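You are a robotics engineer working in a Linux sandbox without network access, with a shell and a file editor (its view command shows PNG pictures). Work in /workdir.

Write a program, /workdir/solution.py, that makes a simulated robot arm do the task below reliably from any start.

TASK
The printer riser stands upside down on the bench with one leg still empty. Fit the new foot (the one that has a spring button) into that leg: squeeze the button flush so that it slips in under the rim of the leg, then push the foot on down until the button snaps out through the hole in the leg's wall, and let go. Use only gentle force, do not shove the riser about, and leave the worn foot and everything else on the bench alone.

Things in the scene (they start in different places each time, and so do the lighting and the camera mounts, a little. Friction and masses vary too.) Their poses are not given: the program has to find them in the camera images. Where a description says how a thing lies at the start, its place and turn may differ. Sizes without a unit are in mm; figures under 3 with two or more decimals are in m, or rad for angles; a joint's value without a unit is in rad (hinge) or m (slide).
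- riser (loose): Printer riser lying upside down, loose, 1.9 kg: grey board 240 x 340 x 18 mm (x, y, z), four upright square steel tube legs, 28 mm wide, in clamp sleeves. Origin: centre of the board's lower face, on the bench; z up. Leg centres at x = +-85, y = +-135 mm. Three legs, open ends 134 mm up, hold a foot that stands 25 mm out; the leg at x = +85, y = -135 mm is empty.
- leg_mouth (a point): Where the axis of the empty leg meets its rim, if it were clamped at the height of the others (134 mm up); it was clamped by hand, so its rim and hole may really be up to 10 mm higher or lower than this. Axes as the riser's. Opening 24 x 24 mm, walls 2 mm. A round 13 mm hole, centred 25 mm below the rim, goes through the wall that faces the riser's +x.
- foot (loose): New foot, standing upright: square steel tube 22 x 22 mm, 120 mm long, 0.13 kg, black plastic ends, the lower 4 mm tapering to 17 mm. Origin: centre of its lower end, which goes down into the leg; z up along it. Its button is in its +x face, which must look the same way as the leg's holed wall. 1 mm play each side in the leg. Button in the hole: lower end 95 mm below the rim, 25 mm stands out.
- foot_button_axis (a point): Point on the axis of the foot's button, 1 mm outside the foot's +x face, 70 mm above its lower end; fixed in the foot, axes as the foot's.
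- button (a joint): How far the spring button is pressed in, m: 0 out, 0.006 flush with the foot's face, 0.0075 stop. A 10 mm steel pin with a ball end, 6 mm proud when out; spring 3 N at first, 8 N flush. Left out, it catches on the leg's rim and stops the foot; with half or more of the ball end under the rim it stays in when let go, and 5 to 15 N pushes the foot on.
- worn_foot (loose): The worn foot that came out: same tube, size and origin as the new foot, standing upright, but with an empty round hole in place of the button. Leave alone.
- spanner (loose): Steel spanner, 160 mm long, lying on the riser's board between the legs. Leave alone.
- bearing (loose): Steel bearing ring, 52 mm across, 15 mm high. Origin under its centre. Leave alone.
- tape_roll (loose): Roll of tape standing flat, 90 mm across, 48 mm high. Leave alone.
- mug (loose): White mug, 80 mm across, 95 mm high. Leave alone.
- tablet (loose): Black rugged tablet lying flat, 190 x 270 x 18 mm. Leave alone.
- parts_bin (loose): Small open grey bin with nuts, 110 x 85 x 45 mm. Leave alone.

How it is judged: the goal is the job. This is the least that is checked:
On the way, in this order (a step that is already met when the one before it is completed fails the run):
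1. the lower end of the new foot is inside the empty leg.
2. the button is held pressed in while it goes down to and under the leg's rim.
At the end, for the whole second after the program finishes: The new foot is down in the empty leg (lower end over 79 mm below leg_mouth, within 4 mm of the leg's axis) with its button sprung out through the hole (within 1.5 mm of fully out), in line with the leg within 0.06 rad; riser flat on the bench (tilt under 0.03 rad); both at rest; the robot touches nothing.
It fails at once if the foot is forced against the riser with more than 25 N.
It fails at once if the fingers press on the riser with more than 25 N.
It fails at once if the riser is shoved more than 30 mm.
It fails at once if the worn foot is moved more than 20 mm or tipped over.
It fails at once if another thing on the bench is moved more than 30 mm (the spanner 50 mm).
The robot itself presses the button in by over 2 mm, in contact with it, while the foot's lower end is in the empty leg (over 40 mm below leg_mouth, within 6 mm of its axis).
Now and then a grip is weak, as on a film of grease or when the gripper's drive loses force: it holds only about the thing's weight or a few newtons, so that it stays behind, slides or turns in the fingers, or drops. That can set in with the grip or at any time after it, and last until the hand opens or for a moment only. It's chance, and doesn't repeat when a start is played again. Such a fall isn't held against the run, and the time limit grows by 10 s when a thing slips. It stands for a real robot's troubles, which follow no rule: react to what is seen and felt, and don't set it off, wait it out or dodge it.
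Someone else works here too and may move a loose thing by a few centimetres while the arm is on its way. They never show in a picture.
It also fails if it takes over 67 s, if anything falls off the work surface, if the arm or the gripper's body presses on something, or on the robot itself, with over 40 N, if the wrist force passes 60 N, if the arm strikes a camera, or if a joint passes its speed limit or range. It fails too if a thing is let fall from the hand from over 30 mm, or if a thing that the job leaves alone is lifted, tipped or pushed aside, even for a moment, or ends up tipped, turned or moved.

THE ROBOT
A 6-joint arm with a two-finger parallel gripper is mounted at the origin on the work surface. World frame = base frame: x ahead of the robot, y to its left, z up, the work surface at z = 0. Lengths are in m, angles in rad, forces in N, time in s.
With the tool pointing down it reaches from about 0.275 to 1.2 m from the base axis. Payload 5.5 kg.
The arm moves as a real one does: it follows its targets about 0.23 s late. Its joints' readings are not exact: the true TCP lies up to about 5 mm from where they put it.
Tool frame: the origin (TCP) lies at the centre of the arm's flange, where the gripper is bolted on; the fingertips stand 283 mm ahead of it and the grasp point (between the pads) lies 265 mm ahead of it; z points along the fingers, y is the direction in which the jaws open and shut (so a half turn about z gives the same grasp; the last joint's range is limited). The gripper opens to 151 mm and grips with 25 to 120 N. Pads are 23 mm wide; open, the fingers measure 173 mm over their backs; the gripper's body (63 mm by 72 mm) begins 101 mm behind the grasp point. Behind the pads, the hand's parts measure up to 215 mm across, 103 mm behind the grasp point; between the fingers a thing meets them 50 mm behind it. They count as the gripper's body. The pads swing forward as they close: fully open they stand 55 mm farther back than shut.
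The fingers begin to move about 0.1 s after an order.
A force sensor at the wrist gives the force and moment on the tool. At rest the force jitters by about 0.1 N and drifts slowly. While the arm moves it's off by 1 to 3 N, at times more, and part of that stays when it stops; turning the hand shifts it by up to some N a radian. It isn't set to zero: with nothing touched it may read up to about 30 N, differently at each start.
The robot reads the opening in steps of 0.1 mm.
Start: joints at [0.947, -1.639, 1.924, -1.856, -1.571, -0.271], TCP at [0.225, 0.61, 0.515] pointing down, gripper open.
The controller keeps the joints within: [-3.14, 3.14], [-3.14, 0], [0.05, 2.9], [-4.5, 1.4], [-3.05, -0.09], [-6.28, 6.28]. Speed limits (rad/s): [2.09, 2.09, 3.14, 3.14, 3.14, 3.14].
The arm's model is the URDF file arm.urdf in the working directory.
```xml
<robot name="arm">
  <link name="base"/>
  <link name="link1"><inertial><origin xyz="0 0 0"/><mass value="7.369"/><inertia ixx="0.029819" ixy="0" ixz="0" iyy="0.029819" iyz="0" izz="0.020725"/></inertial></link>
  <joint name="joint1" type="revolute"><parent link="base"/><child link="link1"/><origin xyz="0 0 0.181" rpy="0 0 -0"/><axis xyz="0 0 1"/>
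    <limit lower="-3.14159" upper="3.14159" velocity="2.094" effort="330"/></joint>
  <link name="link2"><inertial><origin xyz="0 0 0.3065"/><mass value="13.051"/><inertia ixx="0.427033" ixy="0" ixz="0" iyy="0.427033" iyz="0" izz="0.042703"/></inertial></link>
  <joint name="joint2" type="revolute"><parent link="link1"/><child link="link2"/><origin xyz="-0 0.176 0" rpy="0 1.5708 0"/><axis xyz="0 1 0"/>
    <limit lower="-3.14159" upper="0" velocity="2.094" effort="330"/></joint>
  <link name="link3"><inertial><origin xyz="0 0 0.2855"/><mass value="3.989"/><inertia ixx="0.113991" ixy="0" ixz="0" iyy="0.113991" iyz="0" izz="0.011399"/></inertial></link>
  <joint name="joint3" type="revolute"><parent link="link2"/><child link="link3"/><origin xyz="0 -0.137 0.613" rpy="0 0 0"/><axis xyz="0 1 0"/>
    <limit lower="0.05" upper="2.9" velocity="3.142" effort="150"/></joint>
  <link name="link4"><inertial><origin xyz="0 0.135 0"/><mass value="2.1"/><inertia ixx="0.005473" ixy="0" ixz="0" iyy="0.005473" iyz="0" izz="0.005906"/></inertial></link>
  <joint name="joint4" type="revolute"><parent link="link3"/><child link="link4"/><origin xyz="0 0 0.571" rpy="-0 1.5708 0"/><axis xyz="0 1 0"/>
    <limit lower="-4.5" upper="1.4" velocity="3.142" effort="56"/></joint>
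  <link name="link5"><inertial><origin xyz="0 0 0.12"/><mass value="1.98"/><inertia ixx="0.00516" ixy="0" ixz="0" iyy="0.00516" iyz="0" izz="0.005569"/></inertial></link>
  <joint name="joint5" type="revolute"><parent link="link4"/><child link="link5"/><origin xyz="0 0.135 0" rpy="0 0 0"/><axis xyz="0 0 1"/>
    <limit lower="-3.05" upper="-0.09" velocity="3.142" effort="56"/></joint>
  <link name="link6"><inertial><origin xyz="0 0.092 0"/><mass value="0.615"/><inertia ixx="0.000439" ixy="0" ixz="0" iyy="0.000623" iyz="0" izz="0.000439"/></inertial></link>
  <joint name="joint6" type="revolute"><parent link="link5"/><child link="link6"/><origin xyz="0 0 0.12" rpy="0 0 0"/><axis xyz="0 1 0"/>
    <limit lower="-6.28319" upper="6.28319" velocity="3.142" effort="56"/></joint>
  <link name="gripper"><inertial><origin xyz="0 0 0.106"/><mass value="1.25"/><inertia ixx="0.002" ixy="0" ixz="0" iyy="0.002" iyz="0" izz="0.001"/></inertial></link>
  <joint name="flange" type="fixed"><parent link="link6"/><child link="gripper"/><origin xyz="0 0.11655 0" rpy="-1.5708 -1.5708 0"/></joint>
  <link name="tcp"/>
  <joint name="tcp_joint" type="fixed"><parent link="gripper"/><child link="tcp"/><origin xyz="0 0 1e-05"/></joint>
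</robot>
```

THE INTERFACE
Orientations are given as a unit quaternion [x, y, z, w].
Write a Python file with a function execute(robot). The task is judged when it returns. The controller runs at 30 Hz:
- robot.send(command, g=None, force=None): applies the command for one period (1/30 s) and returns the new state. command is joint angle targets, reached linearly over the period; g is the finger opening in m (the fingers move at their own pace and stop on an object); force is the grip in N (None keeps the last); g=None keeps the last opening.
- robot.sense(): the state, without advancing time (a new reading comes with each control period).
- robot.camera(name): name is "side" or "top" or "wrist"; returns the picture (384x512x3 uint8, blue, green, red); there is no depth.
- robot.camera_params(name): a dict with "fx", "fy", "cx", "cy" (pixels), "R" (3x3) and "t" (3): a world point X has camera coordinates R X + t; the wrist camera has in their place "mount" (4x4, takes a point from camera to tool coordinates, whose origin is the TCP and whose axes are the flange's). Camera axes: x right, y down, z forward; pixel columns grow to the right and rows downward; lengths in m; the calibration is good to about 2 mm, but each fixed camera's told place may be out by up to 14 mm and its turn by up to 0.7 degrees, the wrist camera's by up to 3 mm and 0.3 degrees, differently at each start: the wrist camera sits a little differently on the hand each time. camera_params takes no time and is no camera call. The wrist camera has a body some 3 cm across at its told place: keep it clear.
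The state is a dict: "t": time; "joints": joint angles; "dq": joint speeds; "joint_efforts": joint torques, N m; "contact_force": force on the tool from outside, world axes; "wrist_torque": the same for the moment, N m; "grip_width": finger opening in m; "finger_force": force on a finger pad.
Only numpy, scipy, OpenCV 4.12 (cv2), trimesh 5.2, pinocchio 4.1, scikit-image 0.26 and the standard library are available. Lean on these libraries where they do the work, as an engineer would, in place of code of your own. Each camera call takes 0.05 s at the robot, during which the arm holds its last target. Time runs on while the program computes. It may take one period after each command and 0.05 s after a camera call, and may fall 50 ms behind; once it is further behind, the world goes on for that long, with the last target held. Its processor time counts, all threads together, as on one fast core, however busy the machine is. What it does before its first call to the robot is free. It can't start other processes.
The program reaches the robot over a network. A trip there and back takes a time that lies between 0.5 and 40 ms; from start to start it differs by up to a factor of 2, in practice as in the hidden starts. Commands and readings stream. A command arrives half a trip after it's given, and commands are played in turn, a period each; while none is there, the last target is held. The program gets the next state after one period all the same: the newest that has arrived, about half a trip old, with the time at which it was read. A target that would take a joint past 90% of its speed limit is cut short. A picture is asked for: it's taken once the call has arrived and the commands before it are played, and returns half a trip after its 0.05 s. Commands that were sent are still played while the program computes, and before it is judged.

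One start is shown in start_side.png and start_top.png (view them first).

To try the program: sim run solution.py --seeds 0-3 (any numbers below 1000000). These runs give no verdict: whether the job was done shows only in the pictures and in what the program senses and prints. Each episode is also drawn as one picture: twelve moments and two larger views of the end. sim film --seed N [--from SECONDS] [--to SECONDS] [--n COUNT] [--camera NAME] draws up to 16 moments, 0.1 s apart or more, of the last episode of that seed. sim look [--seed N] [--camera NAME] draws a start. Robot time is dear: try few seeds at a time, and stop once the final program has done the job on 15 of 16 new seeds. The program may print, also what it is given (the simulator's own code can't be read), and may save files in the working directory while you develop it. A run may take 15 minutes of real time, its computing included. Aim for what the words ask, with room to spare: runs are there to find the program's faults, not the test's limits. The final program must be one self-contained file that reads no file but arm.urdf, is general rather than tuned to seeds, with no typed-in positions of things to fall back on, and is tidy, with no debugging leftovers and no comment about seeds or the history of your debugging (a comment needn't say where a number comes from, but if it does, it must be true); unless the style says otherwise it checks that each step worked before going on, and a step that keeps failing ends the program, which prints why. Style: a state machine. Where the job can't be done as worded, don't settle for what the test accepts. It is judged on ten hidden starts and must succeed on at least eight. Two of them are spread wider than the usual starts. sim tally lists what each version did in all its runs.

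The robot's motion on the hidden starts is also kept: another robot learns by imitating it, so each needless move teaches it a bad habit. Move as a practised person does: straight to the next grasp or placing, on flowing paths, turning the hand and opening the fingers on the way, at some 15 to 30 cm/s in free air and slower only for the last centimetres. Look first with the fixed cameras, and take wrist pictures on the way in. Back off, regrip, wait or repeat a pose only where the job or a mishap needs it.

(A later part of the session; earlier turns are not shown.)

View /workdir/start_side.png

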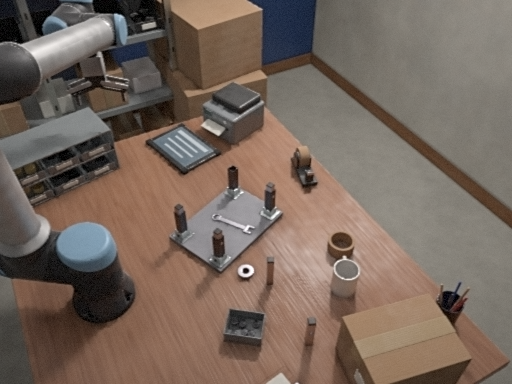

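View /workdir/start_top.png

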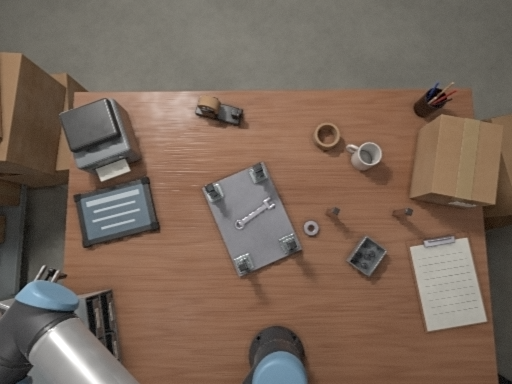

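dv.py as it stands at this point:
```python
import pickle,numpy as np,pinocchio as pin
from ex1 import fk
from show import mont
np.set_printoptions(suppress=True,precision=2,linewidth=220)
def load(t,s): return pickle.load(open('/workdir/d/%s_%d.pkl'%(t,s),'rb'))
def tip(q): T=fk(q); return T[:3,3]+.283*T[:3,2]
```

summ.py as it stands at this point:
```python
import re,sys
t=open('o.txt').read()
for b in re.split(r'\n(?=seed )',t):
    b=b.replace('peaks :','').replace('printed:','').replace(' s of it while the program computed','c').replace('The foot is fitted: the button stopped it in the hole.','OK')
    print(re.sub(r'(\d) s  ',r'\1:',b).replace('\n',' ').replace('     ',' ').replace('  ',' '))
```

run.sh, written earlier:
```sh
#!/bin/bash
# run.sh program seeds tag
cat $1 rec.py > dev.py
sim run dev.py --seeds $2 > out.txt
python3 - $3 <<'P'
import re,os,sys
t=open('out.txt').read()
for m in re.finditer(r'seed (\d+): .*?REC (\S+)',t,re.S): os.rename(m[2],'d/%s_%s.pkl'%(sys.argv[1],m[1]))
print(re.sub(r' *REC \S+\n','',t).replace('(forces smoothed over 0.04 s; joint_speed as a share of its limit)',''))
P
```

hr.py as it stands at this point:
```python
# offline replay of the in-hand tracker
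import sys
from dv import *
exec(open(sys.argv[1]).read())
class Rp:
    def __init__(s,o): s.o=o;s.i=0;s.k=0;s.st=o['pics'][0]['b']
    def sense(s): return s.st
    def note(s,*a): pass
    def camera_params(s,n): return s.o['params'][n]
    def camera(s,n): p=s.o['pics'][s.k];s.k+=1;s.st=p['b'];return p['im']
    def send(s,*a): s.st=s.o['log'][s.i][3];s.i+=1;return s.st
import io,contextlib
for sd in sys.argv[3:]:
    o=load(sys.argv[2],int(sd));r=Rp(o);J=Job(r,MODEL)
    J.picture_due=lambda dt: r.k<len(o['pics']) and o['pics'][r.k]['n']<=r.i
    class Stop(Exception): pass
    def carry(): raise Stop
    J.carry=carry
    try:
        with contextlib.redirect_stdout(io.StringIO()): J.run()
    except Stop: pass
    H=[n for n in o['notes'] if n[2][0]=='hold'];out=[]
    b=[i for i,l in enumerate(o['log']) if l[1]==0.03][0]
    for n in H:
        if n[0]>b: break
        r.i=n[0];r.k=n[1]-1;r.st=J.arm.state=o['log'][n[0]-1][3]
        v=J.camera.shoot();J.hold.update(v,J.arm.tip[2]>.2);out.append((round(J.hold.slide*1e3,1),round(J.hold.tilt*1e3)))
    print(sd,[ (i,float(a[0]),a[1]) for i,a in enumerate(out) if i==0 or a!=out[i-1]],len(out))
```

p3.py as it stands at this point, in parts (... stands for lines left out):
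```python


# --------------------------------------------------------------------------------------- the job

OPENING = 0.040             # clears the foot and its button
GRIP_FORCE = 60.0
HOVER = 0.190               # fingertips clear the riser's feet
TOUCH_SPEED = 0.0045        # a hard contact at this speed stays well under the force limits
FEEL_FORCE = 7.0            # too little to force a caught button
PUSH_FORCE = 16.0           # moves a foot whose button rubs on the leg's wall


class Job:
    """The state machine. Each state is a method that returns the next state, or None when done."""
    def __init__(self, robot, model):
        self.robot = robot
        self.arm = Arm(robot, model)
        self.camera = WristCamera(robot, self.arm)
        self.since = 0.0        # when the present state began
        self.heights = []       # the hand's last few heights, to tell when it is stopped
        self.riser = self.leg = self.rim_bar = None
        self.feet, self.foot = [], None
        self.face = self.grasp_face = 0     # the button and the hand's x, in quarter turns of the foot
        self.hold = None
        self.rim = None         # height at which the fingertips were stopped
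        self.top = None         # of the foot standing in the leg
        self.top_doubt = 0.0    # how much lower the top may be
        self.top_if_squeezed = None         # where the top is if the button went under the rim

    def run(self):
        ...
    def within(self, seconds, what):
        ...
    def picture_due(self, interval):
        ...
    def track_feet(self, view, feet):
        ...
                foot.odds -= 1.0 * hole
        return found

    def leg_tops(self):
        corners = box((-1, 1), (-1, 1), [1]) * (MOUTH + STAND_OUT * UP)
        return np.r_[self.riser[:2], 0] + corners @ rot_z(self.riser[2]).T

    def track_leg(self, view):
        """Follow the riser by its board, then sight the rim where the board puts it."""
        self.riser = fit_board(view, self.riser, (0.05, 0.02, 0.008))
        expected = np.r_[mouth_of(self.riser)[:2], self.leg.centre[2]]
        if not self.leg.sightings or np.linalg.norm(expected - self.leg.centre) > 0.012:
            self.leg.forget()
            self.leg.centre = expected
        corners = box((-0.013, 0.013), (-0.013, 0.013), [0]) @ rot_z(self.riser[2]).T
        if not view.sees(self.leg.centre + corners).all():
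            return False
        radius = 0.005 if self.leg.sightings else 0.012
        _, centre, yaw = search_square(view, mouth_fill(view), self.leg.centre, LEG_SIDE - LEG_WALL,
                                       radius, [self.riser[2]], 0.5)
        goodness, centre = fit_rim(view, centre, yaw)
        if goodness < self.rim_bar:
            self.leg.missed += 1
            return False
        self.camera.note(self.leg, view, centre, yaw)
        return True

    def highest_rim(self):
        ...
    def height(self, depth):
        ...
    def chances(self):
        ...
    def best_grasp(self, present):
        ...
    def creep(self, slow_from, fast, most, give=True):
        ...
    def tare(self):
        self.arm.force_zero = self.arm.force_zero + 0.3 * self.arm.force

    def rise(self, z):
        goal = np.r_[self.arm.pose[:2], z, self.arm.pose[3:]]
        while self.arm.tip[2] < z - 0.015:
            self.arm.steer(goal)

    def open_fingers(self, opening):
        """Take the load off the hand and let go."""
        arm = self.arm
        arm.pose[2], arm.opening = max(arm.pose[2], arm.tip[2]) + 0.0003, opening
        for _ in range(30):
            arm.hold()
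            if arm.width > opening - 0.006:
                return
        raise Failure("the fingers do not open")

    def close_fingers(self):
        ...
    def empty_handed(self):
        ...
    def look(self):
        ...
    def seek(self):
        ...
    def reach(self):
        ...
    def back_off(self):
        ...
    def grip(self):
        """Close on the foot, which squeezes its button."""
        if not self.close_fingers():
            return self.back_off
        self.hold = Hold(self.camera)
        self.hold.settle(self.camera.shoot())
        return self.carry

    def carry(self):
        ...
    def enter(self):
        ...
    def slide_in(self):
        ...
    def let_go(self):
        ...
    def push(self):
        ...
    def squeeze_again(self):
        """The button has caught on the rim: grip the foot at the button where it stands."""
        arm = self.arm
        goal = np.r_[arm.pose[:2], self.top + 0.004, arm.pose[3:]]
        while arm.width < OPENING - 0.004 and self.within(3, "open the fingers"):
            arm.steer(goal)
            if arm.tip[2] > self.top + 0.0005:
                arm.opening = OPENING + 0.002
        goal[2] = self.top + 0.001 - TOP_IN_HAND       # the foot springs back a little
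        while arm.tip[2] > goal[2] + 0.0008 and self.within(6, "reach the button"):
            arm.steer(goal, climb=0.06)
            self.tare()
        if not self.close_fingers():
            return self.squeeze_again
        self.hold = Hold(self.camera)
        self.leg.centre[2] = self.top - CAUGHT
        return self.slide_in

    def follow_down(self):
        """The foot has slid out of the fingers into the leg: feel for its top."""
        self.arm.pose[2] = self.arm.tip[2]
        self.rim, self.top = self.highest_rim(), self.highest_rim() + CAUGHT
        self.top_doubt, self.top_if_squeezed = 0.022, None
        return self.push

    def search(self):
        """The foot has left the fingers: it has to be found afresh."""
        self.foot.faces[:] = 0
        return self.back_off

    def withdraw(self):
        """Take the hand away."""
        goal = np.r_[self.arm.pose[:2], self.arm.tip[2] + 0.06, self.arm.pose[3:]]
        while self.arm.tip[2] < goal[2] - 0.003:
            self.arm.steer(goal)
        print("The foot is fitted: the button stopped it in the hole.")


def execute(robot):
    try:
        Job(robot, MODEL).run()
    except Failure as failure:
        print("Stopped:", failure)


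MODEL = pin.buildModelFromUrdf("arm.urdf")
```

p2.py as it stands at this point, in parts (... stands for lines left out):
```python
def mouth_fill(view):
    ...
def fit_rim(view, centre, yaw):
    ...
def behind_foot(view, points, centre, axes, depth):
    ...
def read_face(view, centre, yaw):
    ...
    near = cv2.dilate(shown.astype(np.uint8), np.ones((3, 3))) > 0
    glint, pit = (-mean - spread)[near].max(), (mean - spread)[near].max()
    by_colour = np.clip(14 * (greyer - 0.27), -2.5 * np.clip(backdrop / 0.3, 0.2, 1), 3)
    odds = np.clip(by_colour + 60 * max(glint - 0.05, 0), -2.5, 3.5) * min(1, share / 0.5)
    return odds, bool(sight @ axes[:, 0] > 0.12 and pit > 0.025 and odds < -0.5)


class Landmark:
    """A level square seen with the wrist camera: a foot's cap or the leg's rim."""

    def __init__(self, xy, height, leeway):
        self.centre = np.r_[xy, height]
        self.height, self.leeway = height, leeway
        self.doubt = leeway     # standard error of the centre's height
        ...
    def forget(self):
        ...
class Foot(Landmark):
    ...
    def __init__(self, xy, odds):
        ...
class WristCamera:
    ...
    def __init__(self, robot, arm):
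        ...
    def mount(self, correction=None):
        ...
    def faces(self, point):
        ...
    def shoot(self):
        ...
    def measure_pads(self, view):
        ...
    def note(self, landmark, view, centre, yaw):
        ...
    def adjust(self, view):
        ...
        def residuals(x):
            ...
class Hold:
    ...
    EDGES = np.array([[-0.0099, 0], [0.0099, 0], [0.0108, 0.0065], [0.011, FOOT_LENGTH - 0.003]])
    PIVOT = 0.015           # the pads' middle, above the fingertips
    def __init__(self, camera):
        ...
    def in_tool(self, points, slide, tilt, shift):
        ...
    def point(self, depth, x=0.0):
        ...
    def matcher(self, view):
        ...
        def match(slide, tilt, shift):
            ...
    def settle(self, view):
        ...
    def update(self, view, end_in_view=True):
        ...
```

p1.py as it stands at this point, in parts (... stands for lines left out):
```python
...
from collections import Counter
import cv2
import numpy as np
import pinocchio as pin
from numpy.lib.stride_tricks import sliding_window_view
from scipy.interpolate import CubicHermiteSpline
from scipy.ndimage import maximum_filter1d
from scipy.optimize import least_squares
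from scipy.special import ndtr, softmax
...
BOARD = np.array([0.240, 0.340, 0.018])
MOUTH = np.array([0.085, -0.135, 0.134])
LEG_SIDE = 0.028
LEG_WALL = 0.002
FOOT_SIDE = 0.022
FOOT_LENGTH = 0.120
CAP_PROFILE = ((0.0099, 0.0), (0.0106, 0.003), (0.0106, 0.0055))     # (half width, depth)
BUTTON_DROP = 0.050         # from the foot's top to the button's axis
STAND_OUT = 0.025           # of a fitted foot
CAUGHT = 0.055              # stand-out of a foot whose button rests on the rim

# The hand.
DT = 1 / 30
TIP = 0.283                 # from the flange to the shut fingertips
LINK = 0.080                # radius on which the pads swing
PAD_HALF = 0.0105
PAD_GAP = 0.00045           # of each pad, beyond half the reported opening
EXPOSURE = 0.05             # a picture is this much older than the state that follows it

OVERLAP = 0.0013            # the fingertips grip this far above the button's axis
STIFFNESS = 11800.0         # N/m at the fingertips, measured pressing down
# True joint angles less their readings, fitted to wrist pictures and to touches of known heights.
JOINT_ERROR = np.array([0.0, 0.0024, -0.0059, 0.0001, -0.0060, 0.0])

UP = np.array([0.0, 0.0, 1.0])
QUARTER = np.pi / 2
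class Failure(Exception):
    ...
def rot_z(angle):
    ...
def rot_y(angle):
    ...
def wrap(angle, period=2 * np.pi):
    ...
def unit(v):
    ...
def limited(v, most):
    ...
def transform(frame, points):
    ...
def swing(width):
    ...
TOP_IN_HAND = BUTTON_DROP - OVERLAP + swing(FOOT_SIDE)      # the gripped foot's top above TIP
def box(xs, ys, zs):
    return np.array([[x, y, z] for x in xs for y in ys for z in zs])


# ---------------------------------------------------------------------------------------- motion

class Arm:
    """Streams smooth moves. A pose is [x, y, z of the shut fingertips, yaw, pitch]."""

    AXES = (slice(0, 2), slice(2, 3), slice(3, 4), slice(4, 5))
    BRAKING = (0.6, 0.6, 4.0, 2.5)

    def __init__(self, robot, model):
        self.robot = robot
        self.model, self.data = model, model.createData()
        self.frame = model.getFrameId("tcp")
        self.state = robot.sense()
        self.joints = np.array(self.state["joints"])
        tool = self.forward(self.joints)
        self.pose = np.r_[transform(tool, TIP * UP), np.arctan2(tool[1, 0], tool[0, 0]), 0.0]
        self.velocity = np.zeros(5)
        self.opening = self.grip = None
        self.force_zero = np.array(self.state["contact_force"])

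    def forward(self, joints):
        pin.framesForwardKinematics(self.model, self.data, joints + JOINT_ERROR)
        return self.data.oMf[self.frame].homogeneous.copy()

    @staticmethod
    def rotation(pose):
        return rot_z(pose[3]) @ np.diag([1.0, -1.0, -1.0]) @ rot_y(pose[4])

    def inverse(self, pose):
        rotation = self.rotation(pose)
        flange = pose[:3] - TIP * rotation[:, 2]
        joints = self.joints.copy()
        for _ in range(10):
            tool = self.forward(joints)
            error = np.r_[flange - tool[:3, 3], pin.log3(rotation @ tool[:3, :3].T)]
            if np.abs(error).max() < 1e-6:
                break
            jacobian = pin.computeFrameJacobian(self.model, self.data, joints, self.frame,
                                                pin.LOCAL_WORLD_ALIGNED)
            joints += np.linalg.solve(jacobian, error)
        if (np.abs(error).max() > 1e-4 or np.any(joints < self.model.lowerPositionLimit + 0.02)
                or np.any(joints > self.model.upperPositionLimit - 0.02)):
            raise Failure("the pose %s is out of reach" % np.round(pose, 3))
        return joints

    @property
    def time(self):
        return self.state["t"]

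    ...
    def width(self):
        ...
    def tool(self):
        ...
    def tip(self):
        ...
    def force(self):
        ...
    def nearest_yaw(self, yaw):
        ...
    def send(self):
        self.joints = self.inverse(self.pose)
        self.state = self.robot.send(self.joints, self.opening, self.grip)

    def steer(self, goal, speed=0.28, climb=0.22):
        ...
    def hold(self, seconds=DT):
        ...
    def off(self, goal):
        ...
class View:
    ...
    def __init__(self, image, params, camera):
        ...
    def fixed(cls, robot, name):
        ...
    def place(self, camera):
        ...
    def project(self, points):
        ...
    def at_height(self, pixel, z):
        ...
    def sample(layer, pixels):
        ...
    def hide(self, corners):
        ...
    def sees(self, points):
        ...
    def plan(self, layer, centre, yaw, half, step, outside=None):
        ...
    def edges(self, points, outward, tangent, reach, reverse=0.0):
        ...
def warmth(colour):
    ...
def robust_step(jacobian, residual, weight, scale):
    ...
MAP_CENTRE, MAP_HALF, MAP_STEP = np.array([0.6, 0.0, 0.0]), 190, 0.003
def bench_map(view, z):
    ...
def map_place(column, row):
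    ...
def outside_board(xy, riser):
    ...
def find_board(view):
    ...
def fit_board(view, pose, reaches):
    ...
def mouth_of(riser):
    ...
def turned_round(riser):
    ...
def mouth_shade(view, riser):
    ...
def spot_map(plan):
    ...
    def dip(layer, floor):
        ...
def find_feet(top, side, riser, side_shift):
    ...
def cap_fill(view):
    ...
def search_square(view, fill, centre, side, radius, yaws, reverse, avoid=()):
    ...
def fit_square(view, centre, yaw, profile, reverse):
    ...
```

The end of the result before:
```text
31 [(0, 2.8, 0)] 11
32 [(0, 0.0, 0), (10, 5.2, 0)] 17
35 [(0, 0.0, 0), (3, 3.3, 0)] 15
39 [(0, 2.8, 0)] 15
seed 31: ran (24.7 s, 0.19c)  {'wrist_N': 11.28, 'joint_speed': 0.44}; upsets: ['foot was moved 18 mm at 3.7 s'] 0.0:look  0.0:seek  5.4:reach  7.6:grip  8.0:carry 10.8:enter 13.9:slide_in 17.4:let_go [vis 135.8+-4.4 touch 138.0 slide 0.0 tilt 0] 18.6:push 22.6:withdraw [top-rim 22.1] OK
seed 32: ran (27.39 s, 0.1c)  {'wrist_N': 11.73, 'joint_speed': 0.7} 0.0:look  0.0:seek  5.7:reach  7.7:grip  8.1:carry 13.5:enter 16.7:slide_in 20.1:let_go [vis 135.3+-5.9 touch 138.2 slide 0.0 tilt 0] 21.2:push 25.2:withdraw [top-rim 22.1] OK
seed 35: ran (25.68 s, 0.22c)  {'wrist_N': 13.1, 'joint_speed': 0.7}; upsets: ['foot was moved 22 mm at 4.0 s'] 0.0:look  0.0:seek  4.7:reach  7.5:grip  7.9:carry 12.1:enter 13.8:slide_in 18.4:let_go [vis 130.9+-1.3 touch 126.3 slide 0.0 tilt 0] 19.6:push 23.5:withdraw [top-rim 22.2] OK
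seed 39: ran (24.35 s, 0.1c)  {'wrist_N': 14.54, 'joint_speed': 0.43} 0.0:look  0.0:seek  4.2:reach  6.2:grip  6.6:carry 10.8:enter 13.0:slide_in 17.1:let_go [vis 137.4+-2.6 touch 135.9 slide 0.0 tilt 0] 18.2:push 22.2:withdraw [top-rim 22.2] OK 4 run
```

```bash
cd /workdir && sed -i 's/self.leg.centre\[2\] = self.top - CAUGHT$/self.leg.centre[2] = self.top - BUTTON_DROP/' p3.py && cat > rs.py <<'P'
import sys,io,contextlib
from dv import *
exec(open('v.py').read())
exec(open('hr.py').read().split("exec(open(sys.argv[1]).read())")[1].split('import io')[0])
for tag,sd in [('d',s) for s in (20,24,25,26,27,28,29,30)]+[('e',s) for s in range(31,43)]:
    o=load(tag,sd);r=Rp(o);J=Job(r,MODEL)
    L=o['log'];b=[i for i,l in enumerate(L) if l[1]==0.03 and L[i-1][1]!=0.03][-1]
    rim=tip(L[b][3]['joints']+JOINT_ERROR)[2]+swing(.022)
    R=[n for n in o['notes'] if n[2][0]=='rim']
    print(sd,round(rim*1e3,1),[round(n[2][3][2]*1e3,1) for n in R])
P
python3 rs.py; grep -h "rim vis" o_*.txt 2>/dev/null | head
```

```text
20 132.5 [np.float64(134.0), np.float64(134.2), np.float64(132.8)]
24 135.6 [np.float64(134.0), np.float64(134.0), np.float64(134.3), np.float64(134.5)]
25 124.4 [np.float64(134.0), np.float64(134.0), np.float64(128.1), np.float64(126.5), np.float64(126.5)]
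26 140.7 [np.float64(134.0), np.float64(134.0), np.float64(139.4), np.float64(140.6)]
27 143.0 [np.float64(134.0), np.float64(134.0), np.float64(137.1)]
28 125.5 [np.float64(134.0), np.float64(134.0), np.float64(125.5), np.float64(126.0)]
29 127.0 [np.float64(134.0), np.float64(134.0), np.float64(131.7)]
30 140.1 [np.float64(134.0), np.float64(134.0), np.float64(134.7)]
31 137.9 [np.float64(134.0), np.float64(134.0), np.float64(134.0)]
32 138.1 [np.float64(134.0), np.float64(134.0), np.float64(134.8)]
33 136.1 [np.float64(134.0), np.float64(134.0), np.float64(136.8), np.float64(139.0), np.float64(138.8), np.float64(138.4)]
34 134.1 [np.float64(134.0), np.float64(133.9), np.float64(133.7)]
35 126.3 [np.float64(134.0), np.float64(134.0), np.float64(135.7), np.float64(132.7), np.float64(130.9), np.float64(129.2), np.float64(130.4), np.float64(130.2)]
36 138.0 [np.float64(134.0), np.float64(134.0), np.float64(135.2), np.float64(135.9), np.float64(138.3), np.float64(140.1), np.float64(140.3), np.float64(140.3)]
37 130.7 [np.float64(134.0), np.float64(133.9), np.float64(133.4)]
38 143.1 [np.float64(134.0), np.float64(134.0), np.float64(133.1), np.float64(137.6)]
39 144.4 [np.float64(134.0), np.float64(134.0), np.float64(136.0), np.float64(137.1), np.float64(137.5), np.float64(137.6)]
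40 138.1 [np.float64(134.0), np.float64(134.0), np.float64(136.8), np.float64(136.1), np.float64(141.8), np.float64(141.7)]
41 133.4 [np.float64(134.0), np.float64(134.0), np.float64(129.7), np.float64(135.7), np.float64(136.0)]
42 126.3 [np.float64(134.0), np.float64(134.2), np.float64(132.4), np.float64(129.7)]
```

```bash
cd /workdir && cat > inj.py <<'P'

# ---- development fault injection: the fingers open for a while
def _inject(state,delay,dur,w=0.034):
    f=getattr(Job,state);T={}
    def g(s):
        T.setdefault('t',s.arm.time+delay);return f(s)
    g.__name__=state;setattr(Job,state,g)
    send=Arm.send
    def s2(a):
        o=a.opening
        if 't' in T and T['t']<=a.time<T['t']+dur: a.opening=w
        send(a);a.opening=o
    Arm.send=s2
P
cat p1.py p2.py p3.py > v.py
(cat v.py dbg.py inj.py; echo "_inject('carry',-0.1,0.6)") > w.py; ./run.sh w.py 33 g | grep -v drawn > o.txt; python3 summ.py
(cat v.py dbg.py inj.py; echo "_inject('enter',1.3,0.4)") > w.py; ./run.sh w.py 36 g | grep -v drawn > o.txt; python3 summ.py
(cat v.py dbg.py inj.py; echo "
def _s(s):
    s.arm.hold(1.0);s.camera.shoot();s.robot.camera('top');s.robot.camera('side');raise Failure('x')
Job.search=_s
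import random
_inject('carry',random.uniform(.8,2.5),0.3,0.029)") > w.py; ./run.sh w.py 37,38,40,41 g | grep -v drawn > o.txt; python3 summ.py
python3 - <<'P'
from dv import *
ims=[]
for s in (37,38,40,41):
    o=load('g',s);ims+=[p['im'] for p in o['pics'][-3:]]
mont(ims,3,'m.png')
P
```

View /workdir/m.png

```text
seed 33: ran (28.87 s, 0.12c)  {'wrist_N': 12.94, 'joint_speed': 0.51}; upsets: ['foot was moved 18 mm at 5.2 s'] 0.0:look  0.0:seek  5.1:reach  7.6:grip  8.0:carry  8.8:search  8.8:back_off  9.1:seek  9.6:reach 11.3:grip 11.7:carry 15.8:enter 17.6:slide_in 21.7:let_go [vis 138.5+-1.7 touch 136.2 slide 0.0 tilt 0] 22.8:push 26.7:withdraw [top-rim 22.1] OK 1 run 
seed 36: ran (27.98 s, 0.08c)  {'wrist_N': 10.84, 'joint_speed': 0.44} 0.0:look  0.0:seek  5.6:reach  7.7:grip  8.2:carry 11.8:enter 13.5:slide_in 13.9:follow_down 13.9:push 16.8:squeeze_again [top-rim 47.0] 19.1:slide_in 20.7:let_go [vis 141.1+-1.3 touch 138.1 slide 0.0 tilt 0] 21.9:push 25.8:withdraw [top-rim 22.1] OK 1 run 
seed 37: ran (14.13 s, 0.12c)  {'wrist_N': 9.67, 'joint_speed': 0.47} 0.0:look  0.0:seek  4.5:reach  8.2:grip  8.6:carry 11.6:_s Stopped: x
seed 38: ran (15.46 s, 0.12c)  {'wrist_N': 12.99, 'joint_speed': 0.5}; upsets: ['foot was moved 34 mm at 4.5 s'] 0.0:look  0.0:seek  7.6:reach  9.7:grip 10.2:carry 12.9:_s Stopped: x
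seed 40: ran (14.67 s, 0.12c)  {'wrist_N': 9.45, 'joint_speed': 0.52} 0.0:look  0.0:seek  7.4:reach  9.5:grip  9.9:carry 12.2:_s Stopped: x
seed 41: ran (11.37 s, 0.11c)  {'wrist_N': 10.06, 'joint_speed': 0.53}; upsets: ['foot was moved 15 mm at 3.7 s'] 0.0:look  0.0:seek  4.4:reach  6.8:grip  7.2:carry  8.8:_s Stopped: x 4 run
```

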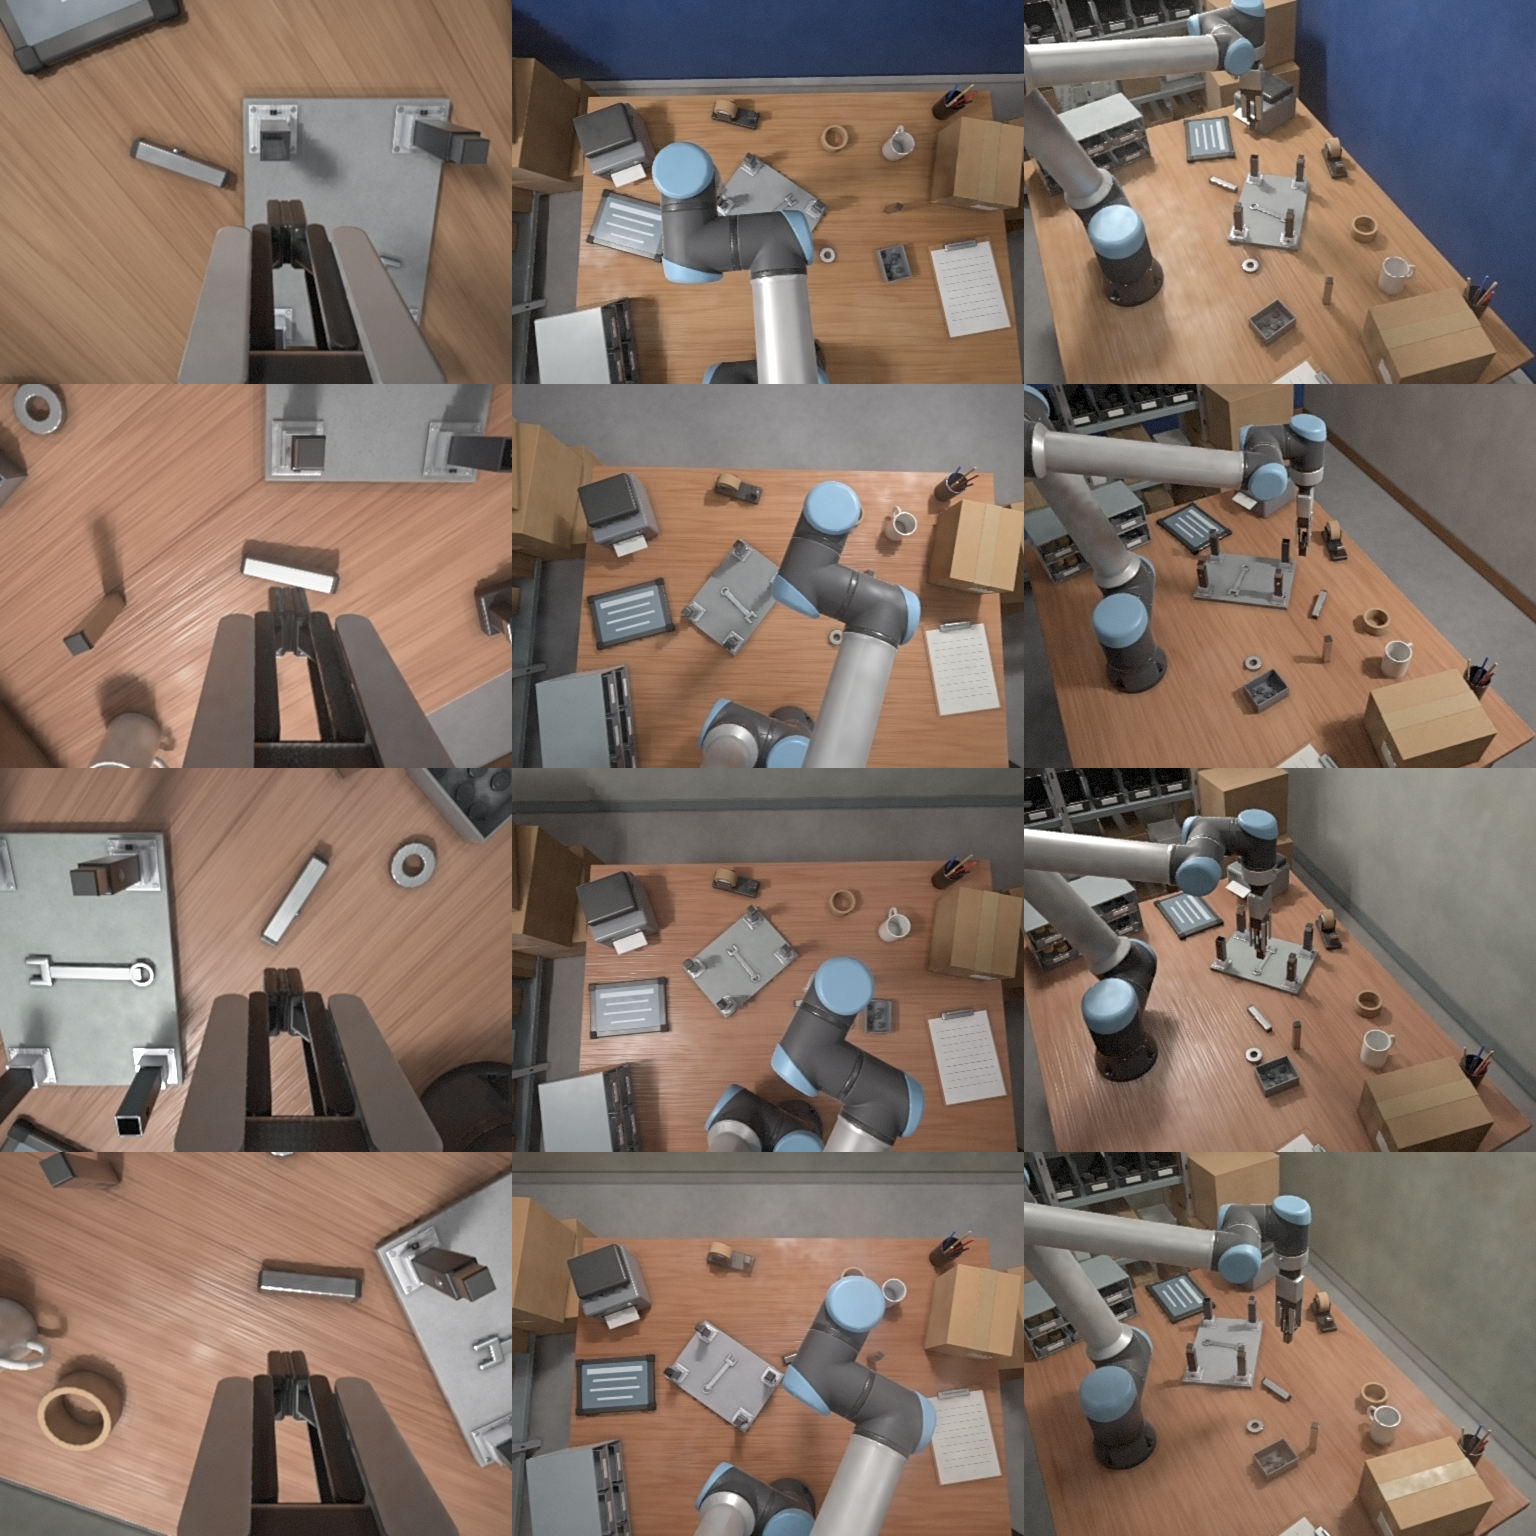

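```bash
cd /workdir && python3 - <<'P'
from dv import *
import cv2
ims=[]
for s,c in ((37,(182,163)),(38,(290,188)),(40,(295,130)),(41,(310,130))):
    o=load('g',s);im=o['pics'][-3]['im'];ims.append(cv2.resize(im[c[1]-54:c[1]+54,c[0]-72:c[0]+72],None,fx=5,fy=5,interpolation=cv2.INTER_CUBIC))
cv2.imwrite('m.png',np.vstack([np.hstack(ims[:2]),np.hstack(ims[2:])]))
np.set_printoptions(precision=3);print(o['params']['wrist'])
P
```

View /workdir/m.png

```text
{'fx': 405.99946774497994, 'fy': 405.99946774497994, 'cx': 263.5075586246233, 'cy': 198.52283877549033, 'mount': array([[-0.001, -0.938, -0.346,  0.094],
       [ 1.   , -0.001, -0.   , -0.012],
       [ 0.   , -0.346,  0.938,  0.061],
       [ 0.   ,  0.   ,  0.   ,  1.   ]])}
```

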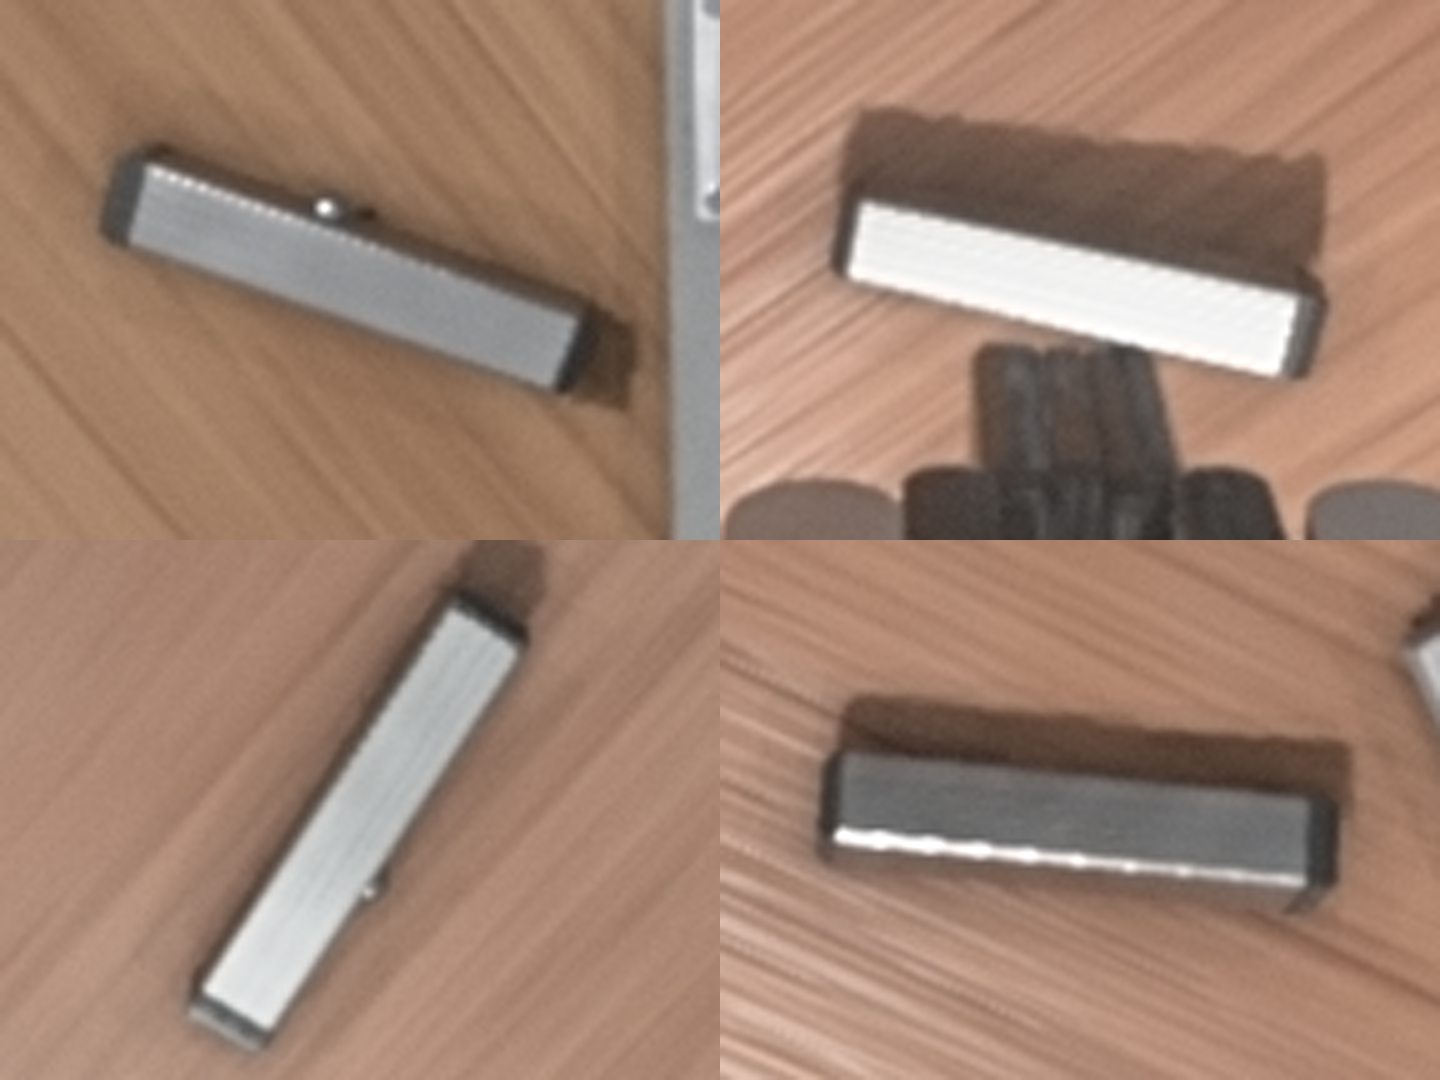

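```bash
cd /workdir && python3 - <<'P'
s=open('p2.py').read()
s=s.replace('''class Landmark:''','''def find_lying(view, near, radius, yaws, step):
    """The best grey bar of a foot's size on the bench around near: (score up to 1, centre, yaw)."""
    grey = np.clip(1.2 - warmth(view.colour) / 0.35, 0, 1) * (1 - view.hidden) + 0.4 * view.hidden
    near, half = np.r_[near[:2], FOOT_SIDE - 0.002], round((radius + 0.075) / step)
    sizes = [2 * np.round((np.array([FOOT_LENGTH, FOOT_SIDE]) / 2 + grow) / step).astype(int) + 1
             for grow in (-0.001, 0.003, 0.013)]
    best = (0.0, near, 0.0)
    for yaw in yaws:
        plan = view.plan(grey, near, yaw, half, step, 0.4)
        bar, gap, wide = (cv2.boxFilter(plan, -1, size.tolist(), normalize=False) for size in sizes)
        match = bar / sizes[0].prod() - (wide - gap) / (sizes[2].prod() - sizes[1].prod())
        _, score, _, (column, row) = cv2.minMaxLoc(match)
        if score > best[0]:
            best = (score, near + rot_z(yaw) @ [column - half, row - half, 0] * step, yaw)
    return best


def end_lengths(view, centre, yaw):
    """Lengths of a lying foot's black ends, along yaw and against it, seen from above its middle."""
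    step, steel = 0.0005, 220
    along, across = step * np.arange(-160, 161), np.linspace(-0.005, 0.005, 9)
    points = centre + box(along, across, [0]).reshape(len(along), -1, 3) @ rot_z(yaw).T
    profile = view.sample(view.colour, view.project(points)).mean(1)
    slope, chroma = np.gradient(np.log(profile.mean(1) + 10)), profile[:, 2] - profile[:, 0]
    first = 36 + np.argmax((slope[:-steel] - slope[steel:])[36:65])
    beyond = chroma[first + steel:][:24], chroma[first::-1][:24]
    return [step * np.sum(np.clip((end[18:].mean() - end[:18]) / max(end[18:].mean() - end[:5].min(), 1), 0, 1))
            for end in beyond]


class Landmark:''')
open('p2.py','w').write(s)

s=open('p1.py').read()
s=s.replace('''    def inverse(self, pose):
        rotation = self.rotation(pose)
        flange = pose[:3] - TIP * rotation[:, 2]
        joints = self.joints.copy()
''','''    def inverse(self, pose, joints):
        """The joint angles for pose that are nearest to the given ones."""
        rotation = self.rotation(pose)
        flange = pose[:3] - TIP * rotation[:, 2]
''').replace("            joints += np.linalg.solve(jacobian, error)","            joints = joints + np.linalg.solve(jacobian, error)")
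s=s.replace("self.inverse(self.pose)","self.inverse(self.pose, self.joints)")
s=s.replace('''    @property
    def time(self):''','''    def can_reach(self, *goals):
        """Whether straight moves through the goals stay in range and keep off the arm's base."""
        start, joints = self.pose, self.joints
        try:
            for goal in goals:
                for pose in np.linspace(start, goal, 12):
                    joints = self.inverse(pose, joints)
                    if np.linalg.norm(self.forward(joints)[:2, 3]) < 0.3:
                        return False
                start = goal
        except Failure:
            return False
        return True

    @property
    def time(self):''')
s=s.replace('''EXPOSURE = 0.05 ''','''# Balls that enclose the hand and its camera: [x, distance behind the fingertips, radius]
HAND_BALLS = np.array([[0, 0.03, 0.035], [0, 0.08, 0.055], [0, 0.13, 0.06], [0, 0.19, 0.05],
                       [0, 0.26, 0.05], [0, 0.35, 0.06], [0.094, 0.222, 0.025]])
EXPOSURE = 0.05 ''')
open('p1.py','w').write(s)

s=open('p3.py').read()
s=s.replace('''TOUCH_SPEED =''','''HIGH = 0.290                # so does the end of a foot held at its top
LYING_GRIP = 0.036          # from a lying foot's middle towards its top
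TOUCH_SPEED =''',1)
s=s.replace('''        self.hold = None
''','''        self.hold = None
        self.lying = None       # [x, y, yaw towards the top] of a foot that has fallen over
''',1)
s=s.replace('''    def track_leg(self, view):''','''    def posts(self):
        """Tops of the tall things that the hand must keep off."""
        others = [foot.centre for foot in self.feet if foot is not self.foot]
        return np.vstack([self.leg_tops(), *others])

    def clearance(self, pose):
        """The least gap between the hand at pose and the posts."""
        balls = pose[:3] + (HAND_BALLS[:, [0, 0, 1]] * [1, 0, -1]) @ self.arm.rotation(pose).T
        apart = np.maximum(balls[:, None] - self.posts(), [-np.inf, -np.inf, 0])
        return np.min(np.linalg.norm(apart, axis=-1) - HAND_BALLS[:, 2:]) - LEG_SIDE / 2

    def bench_picture(self):
        """A wrist picture with the riser and the other feet masked."""
        view = self.camera.shoot()
        board = box((-0.5, 0.5), (-0.5, 0.5), (0, 1)) * BOARD
        view.hide(np.r_[self.riser[:2], 0] + board @ rot_z(self.riser[2]).T)
        for top in self.posts():
            view.hide(top + box((-0.018, 0.018), (-0.018, 0.018), (0, -top[2])))
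        return view

    def track_leg(self, view):''')
s=s.replace('''    def open_fingers(self''','''    def move(self, goal, slack=0.002):
        """Go through free air until the hand is within slack of goal."""
        arm = self.arm
        while self.within(15, "move the hand"):
            distance, angle = arm.off(goal)
            if max(np.hypot(distance, arm.tip[2] - goal[2]), 0.2 * angle) < slack:
                return
            arm.steer(goal)
            self.tare()

    def open_fingers(self''')
a=s.index("    def search(self)");b=s.index("    def withdraw")
s=s[:a]+'''    def search(self):
        """The foot has left the fingers: look for it below, standing or lying."""
        arm, foot = self.arm, self.foot
        foot.forget()
        foot.centre[:2], foot.faces[:] = arm.tip[:2], 0
        goal = np.r_[foot.centre[:2], max(HOVER, arm.pose[2]), arm.pose[3], 0]
        half_turn = arm.pose[3] + np.pi * np.sign(arm.joints[5])
        arm.opening, before = 0.07, None
        while self.within(7, "find the dropped foot on the bench"):
            if arm.time > self.since + 1.5 and before is None:
                goal[2:4] = HIGH, half_turn
            arm.steer(goal)
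            if arm.time > self.since + 0.5 and self.picture_due(0.3):
                view = self.bench_picture()
                score, centre, yaw = find_lying(view, foot.centre, 0.2, np.arange(24) * np.pi / 24, 0.003)
                if score > 0.55 and before is not None and np.linalg.norm(centre - before) < 0.01:
                    self.lying = np.r_[centre[:2], yaw]
                    return self.inspect
                before = centre if score > 0.55 else None
                if before is None and self.track_feet(view, [foot]) and len(foot.sightings) > 1:
                    return self.seek

    def inspect(self):
        """From right above the lying foot, measure it and tell its top by the longer black end."""
        arm = self.arm
        yaw = arm.pose[3] + wrap(self.lying[2] - arm.pose[3], np.pi)
        behind = self.camera.told[0, 3] - 0.03
        self.move(np.r_[self.lying[:2] - behind * rot_z(yaw)[:2, 0], HOVER - 0.015, yaw, 0], 0.004)
        view = self.bench_picture()
        score, centre, yaw = find_lying(view, self.lying, 0.02, yaw + np.arange(-0.15, 0.151, 0.015), 0.001)
        if score < 0.5:
            return self.search
        ahead, behind = end_lengths(view, centre, yaw)
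        self.lying = np.r_[centre[:2], yaw + np.pi * (behind > ahead)]
        return self.pick_up

    def pick_up(self):
        """Grip the lying foot near its top, leaning over that end as far as there is room."""
        arm = self.arm
        yaw = arm.nearest_yaw(self.lying[2])
        place = self.lying[:2] + LYING_GRIP * rot_z(yaw)[:2, 0]
        grasps = [np.r_[place, self.camera.bench + 0.003 + PAD_HALF * np.sin(lean), yaw, -lean]
                  for lean in (0.55, 0.4, 0.25)]
        goal = next((pose for pose in grasps if self.clearance(pose) > 0 and arm.can_reach(pose)), None)
        if goal is None:
            raise Failure("there is no room to pick up the fallen foot")
        arm.opening = 0.05
        self.move(np.r_[place, HOVER, goal[3:]], 0.025)
        self.move(np.r_[place, 0.05, goal[3:]], 0.02)
        while arm.tip[2] > goal[2] + 0.001 and self.within(15, "reach the fallen foot"):
            arm.steer(goal, climb=0.04)
            if arm.force[2] > 8:
                break
        if arm.tip[2] < goal[2] + 0.005 and self.close_fingers():
            return self.stand_up
        return self.let_be

    def stand_up(self):
        """Turn the foot upright and set it down on the free spot that it came from."""
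        arm = self.arm
        standing = self.camera.bench + FOOT_LENGTH / 2 + LYING_GRIP
        lifted = np.r_[arm.pose[:2], HOVER, arm.pose[3:]]
        options = [np.r_[self.spot, standing, arm.pose[3] + turn, arm.pose[4] + QUARTER]
                   for turn in np.arange(-6, 7) * np.pi / 6]
        options.sort(key=lambda pose: abs(pose[3] - lifted[3]) - 60 * min(self.clearance(pose), 0.04))
        for goal in options:
            above = np.r_[goal[:2], HIGH, goal[3:]]
            if self.clearance(goal) > 0 and arm.can_reach(lifted, above, goal):
                break
        else:
            raise Failure("there is no room to stand the fallen foot up")
        self.move(lifted + [0, 0, 0.05, 0, 0], 0.1)
        self.move(above, 0.02)
        self.move(goal + [0, 0, 0.02, 0, 0], 0.02)
        while not self.empty_handed() and self.within(20, "set the foot down"):
            if self.creep(standing + 0.007, 0.045, FEEL_FORCE, give=False):
                break
        return self.let_be

    def let_be(self):
        """Let go, draw the hand up and point it down again."""
        arm = self.arm
        self.open_fingers(0.05)
        self.rise(HOVER - 0.02)
        self.move(np.r_[arm.pose[:2], HOVER + 0.02, arm.pose[3], 0], 0.06)
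        return self.search

'''+s[b:]
s=s.replace('''        self.hold = Hold(self.camera)
        self.hold.settle''','''        self.spot, self.hold = self.foot.centre[:2].copy(), Hold(self.camera)
        self.hold.settle''')
s=s.replace("        self.hold = None\n","        self.spot = None        # where the foot stood\n        self.hold = None\n")
open('p3.py','w').write(s)
P
cat p1.py p2.py p3.py > v.py
cat > t22.py <<'P'
from dv import *
exec(open('v.py').read())
for s in (37,38,40,41):
    o=load('g',s);p=o['pics'][-3];T=fk(p['b']['joints']+JOINT_ERROR)
    v=View(p['im'],o['params']['wrist'],T@o['params']['wrist']['mount'])
    v.hidden[230:,200:400]=1
    import time;t=time.time()
    sc,c,y=find_lying(v,T[:3,3],0.2,np.arange(24)*np.pi/24,.003);t=time.time()-t
    sc2,c2,y2=find_lying(v,c,0.02,y+np.arange(-.15,.151,.015),.001)
    print(s,sc,sc2,c*1e3,c2*1e3,y,y2,v.project(c2),v.project(c2+.055*rot_z(y2)[:,0]),np.array(end_lengths(v,c2,y2))*1e3,t)
P
python3 t22.py
```

```text
37 0.9100870443322702 0.9514262246202636 [420.04 271.1   20.  ] [420.04 271.1   20.  ] 2.0943951023931953 2.139395102393195 [179.1  163.68] [134.61 147.78] [5.71 4.27] 0.021228551864624023
38 0.7375959117976538 0.7573659818097604 [644.79 -54.85  20.  ] [646.2  -54.97  20.  ] 0.6544984694978736 0.6994984694978734 [289.33 190.29] [332.62 199.69] [6.49 4.98] 0.019306182861328125
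40 0.8059240505855026 0.827240325867785 [426.27 -64.8   20.  ] [427.26 -64.67  20.  ] 1.7016960206944713 1.7016960206944711 [293.53 133.79] [268.58 171.75] [6.32 4.08] 0.01967597007751465
41 0.8545788627976001 0.8969477671162126 [509.52 -47.31  20.  ] [509.2  -46.36  20.  ] 1.832595714594046 1.8925957145940457 [309.34 132.47] [356.3  136.96] [6.47 4.78] 0.017611265182495117
```

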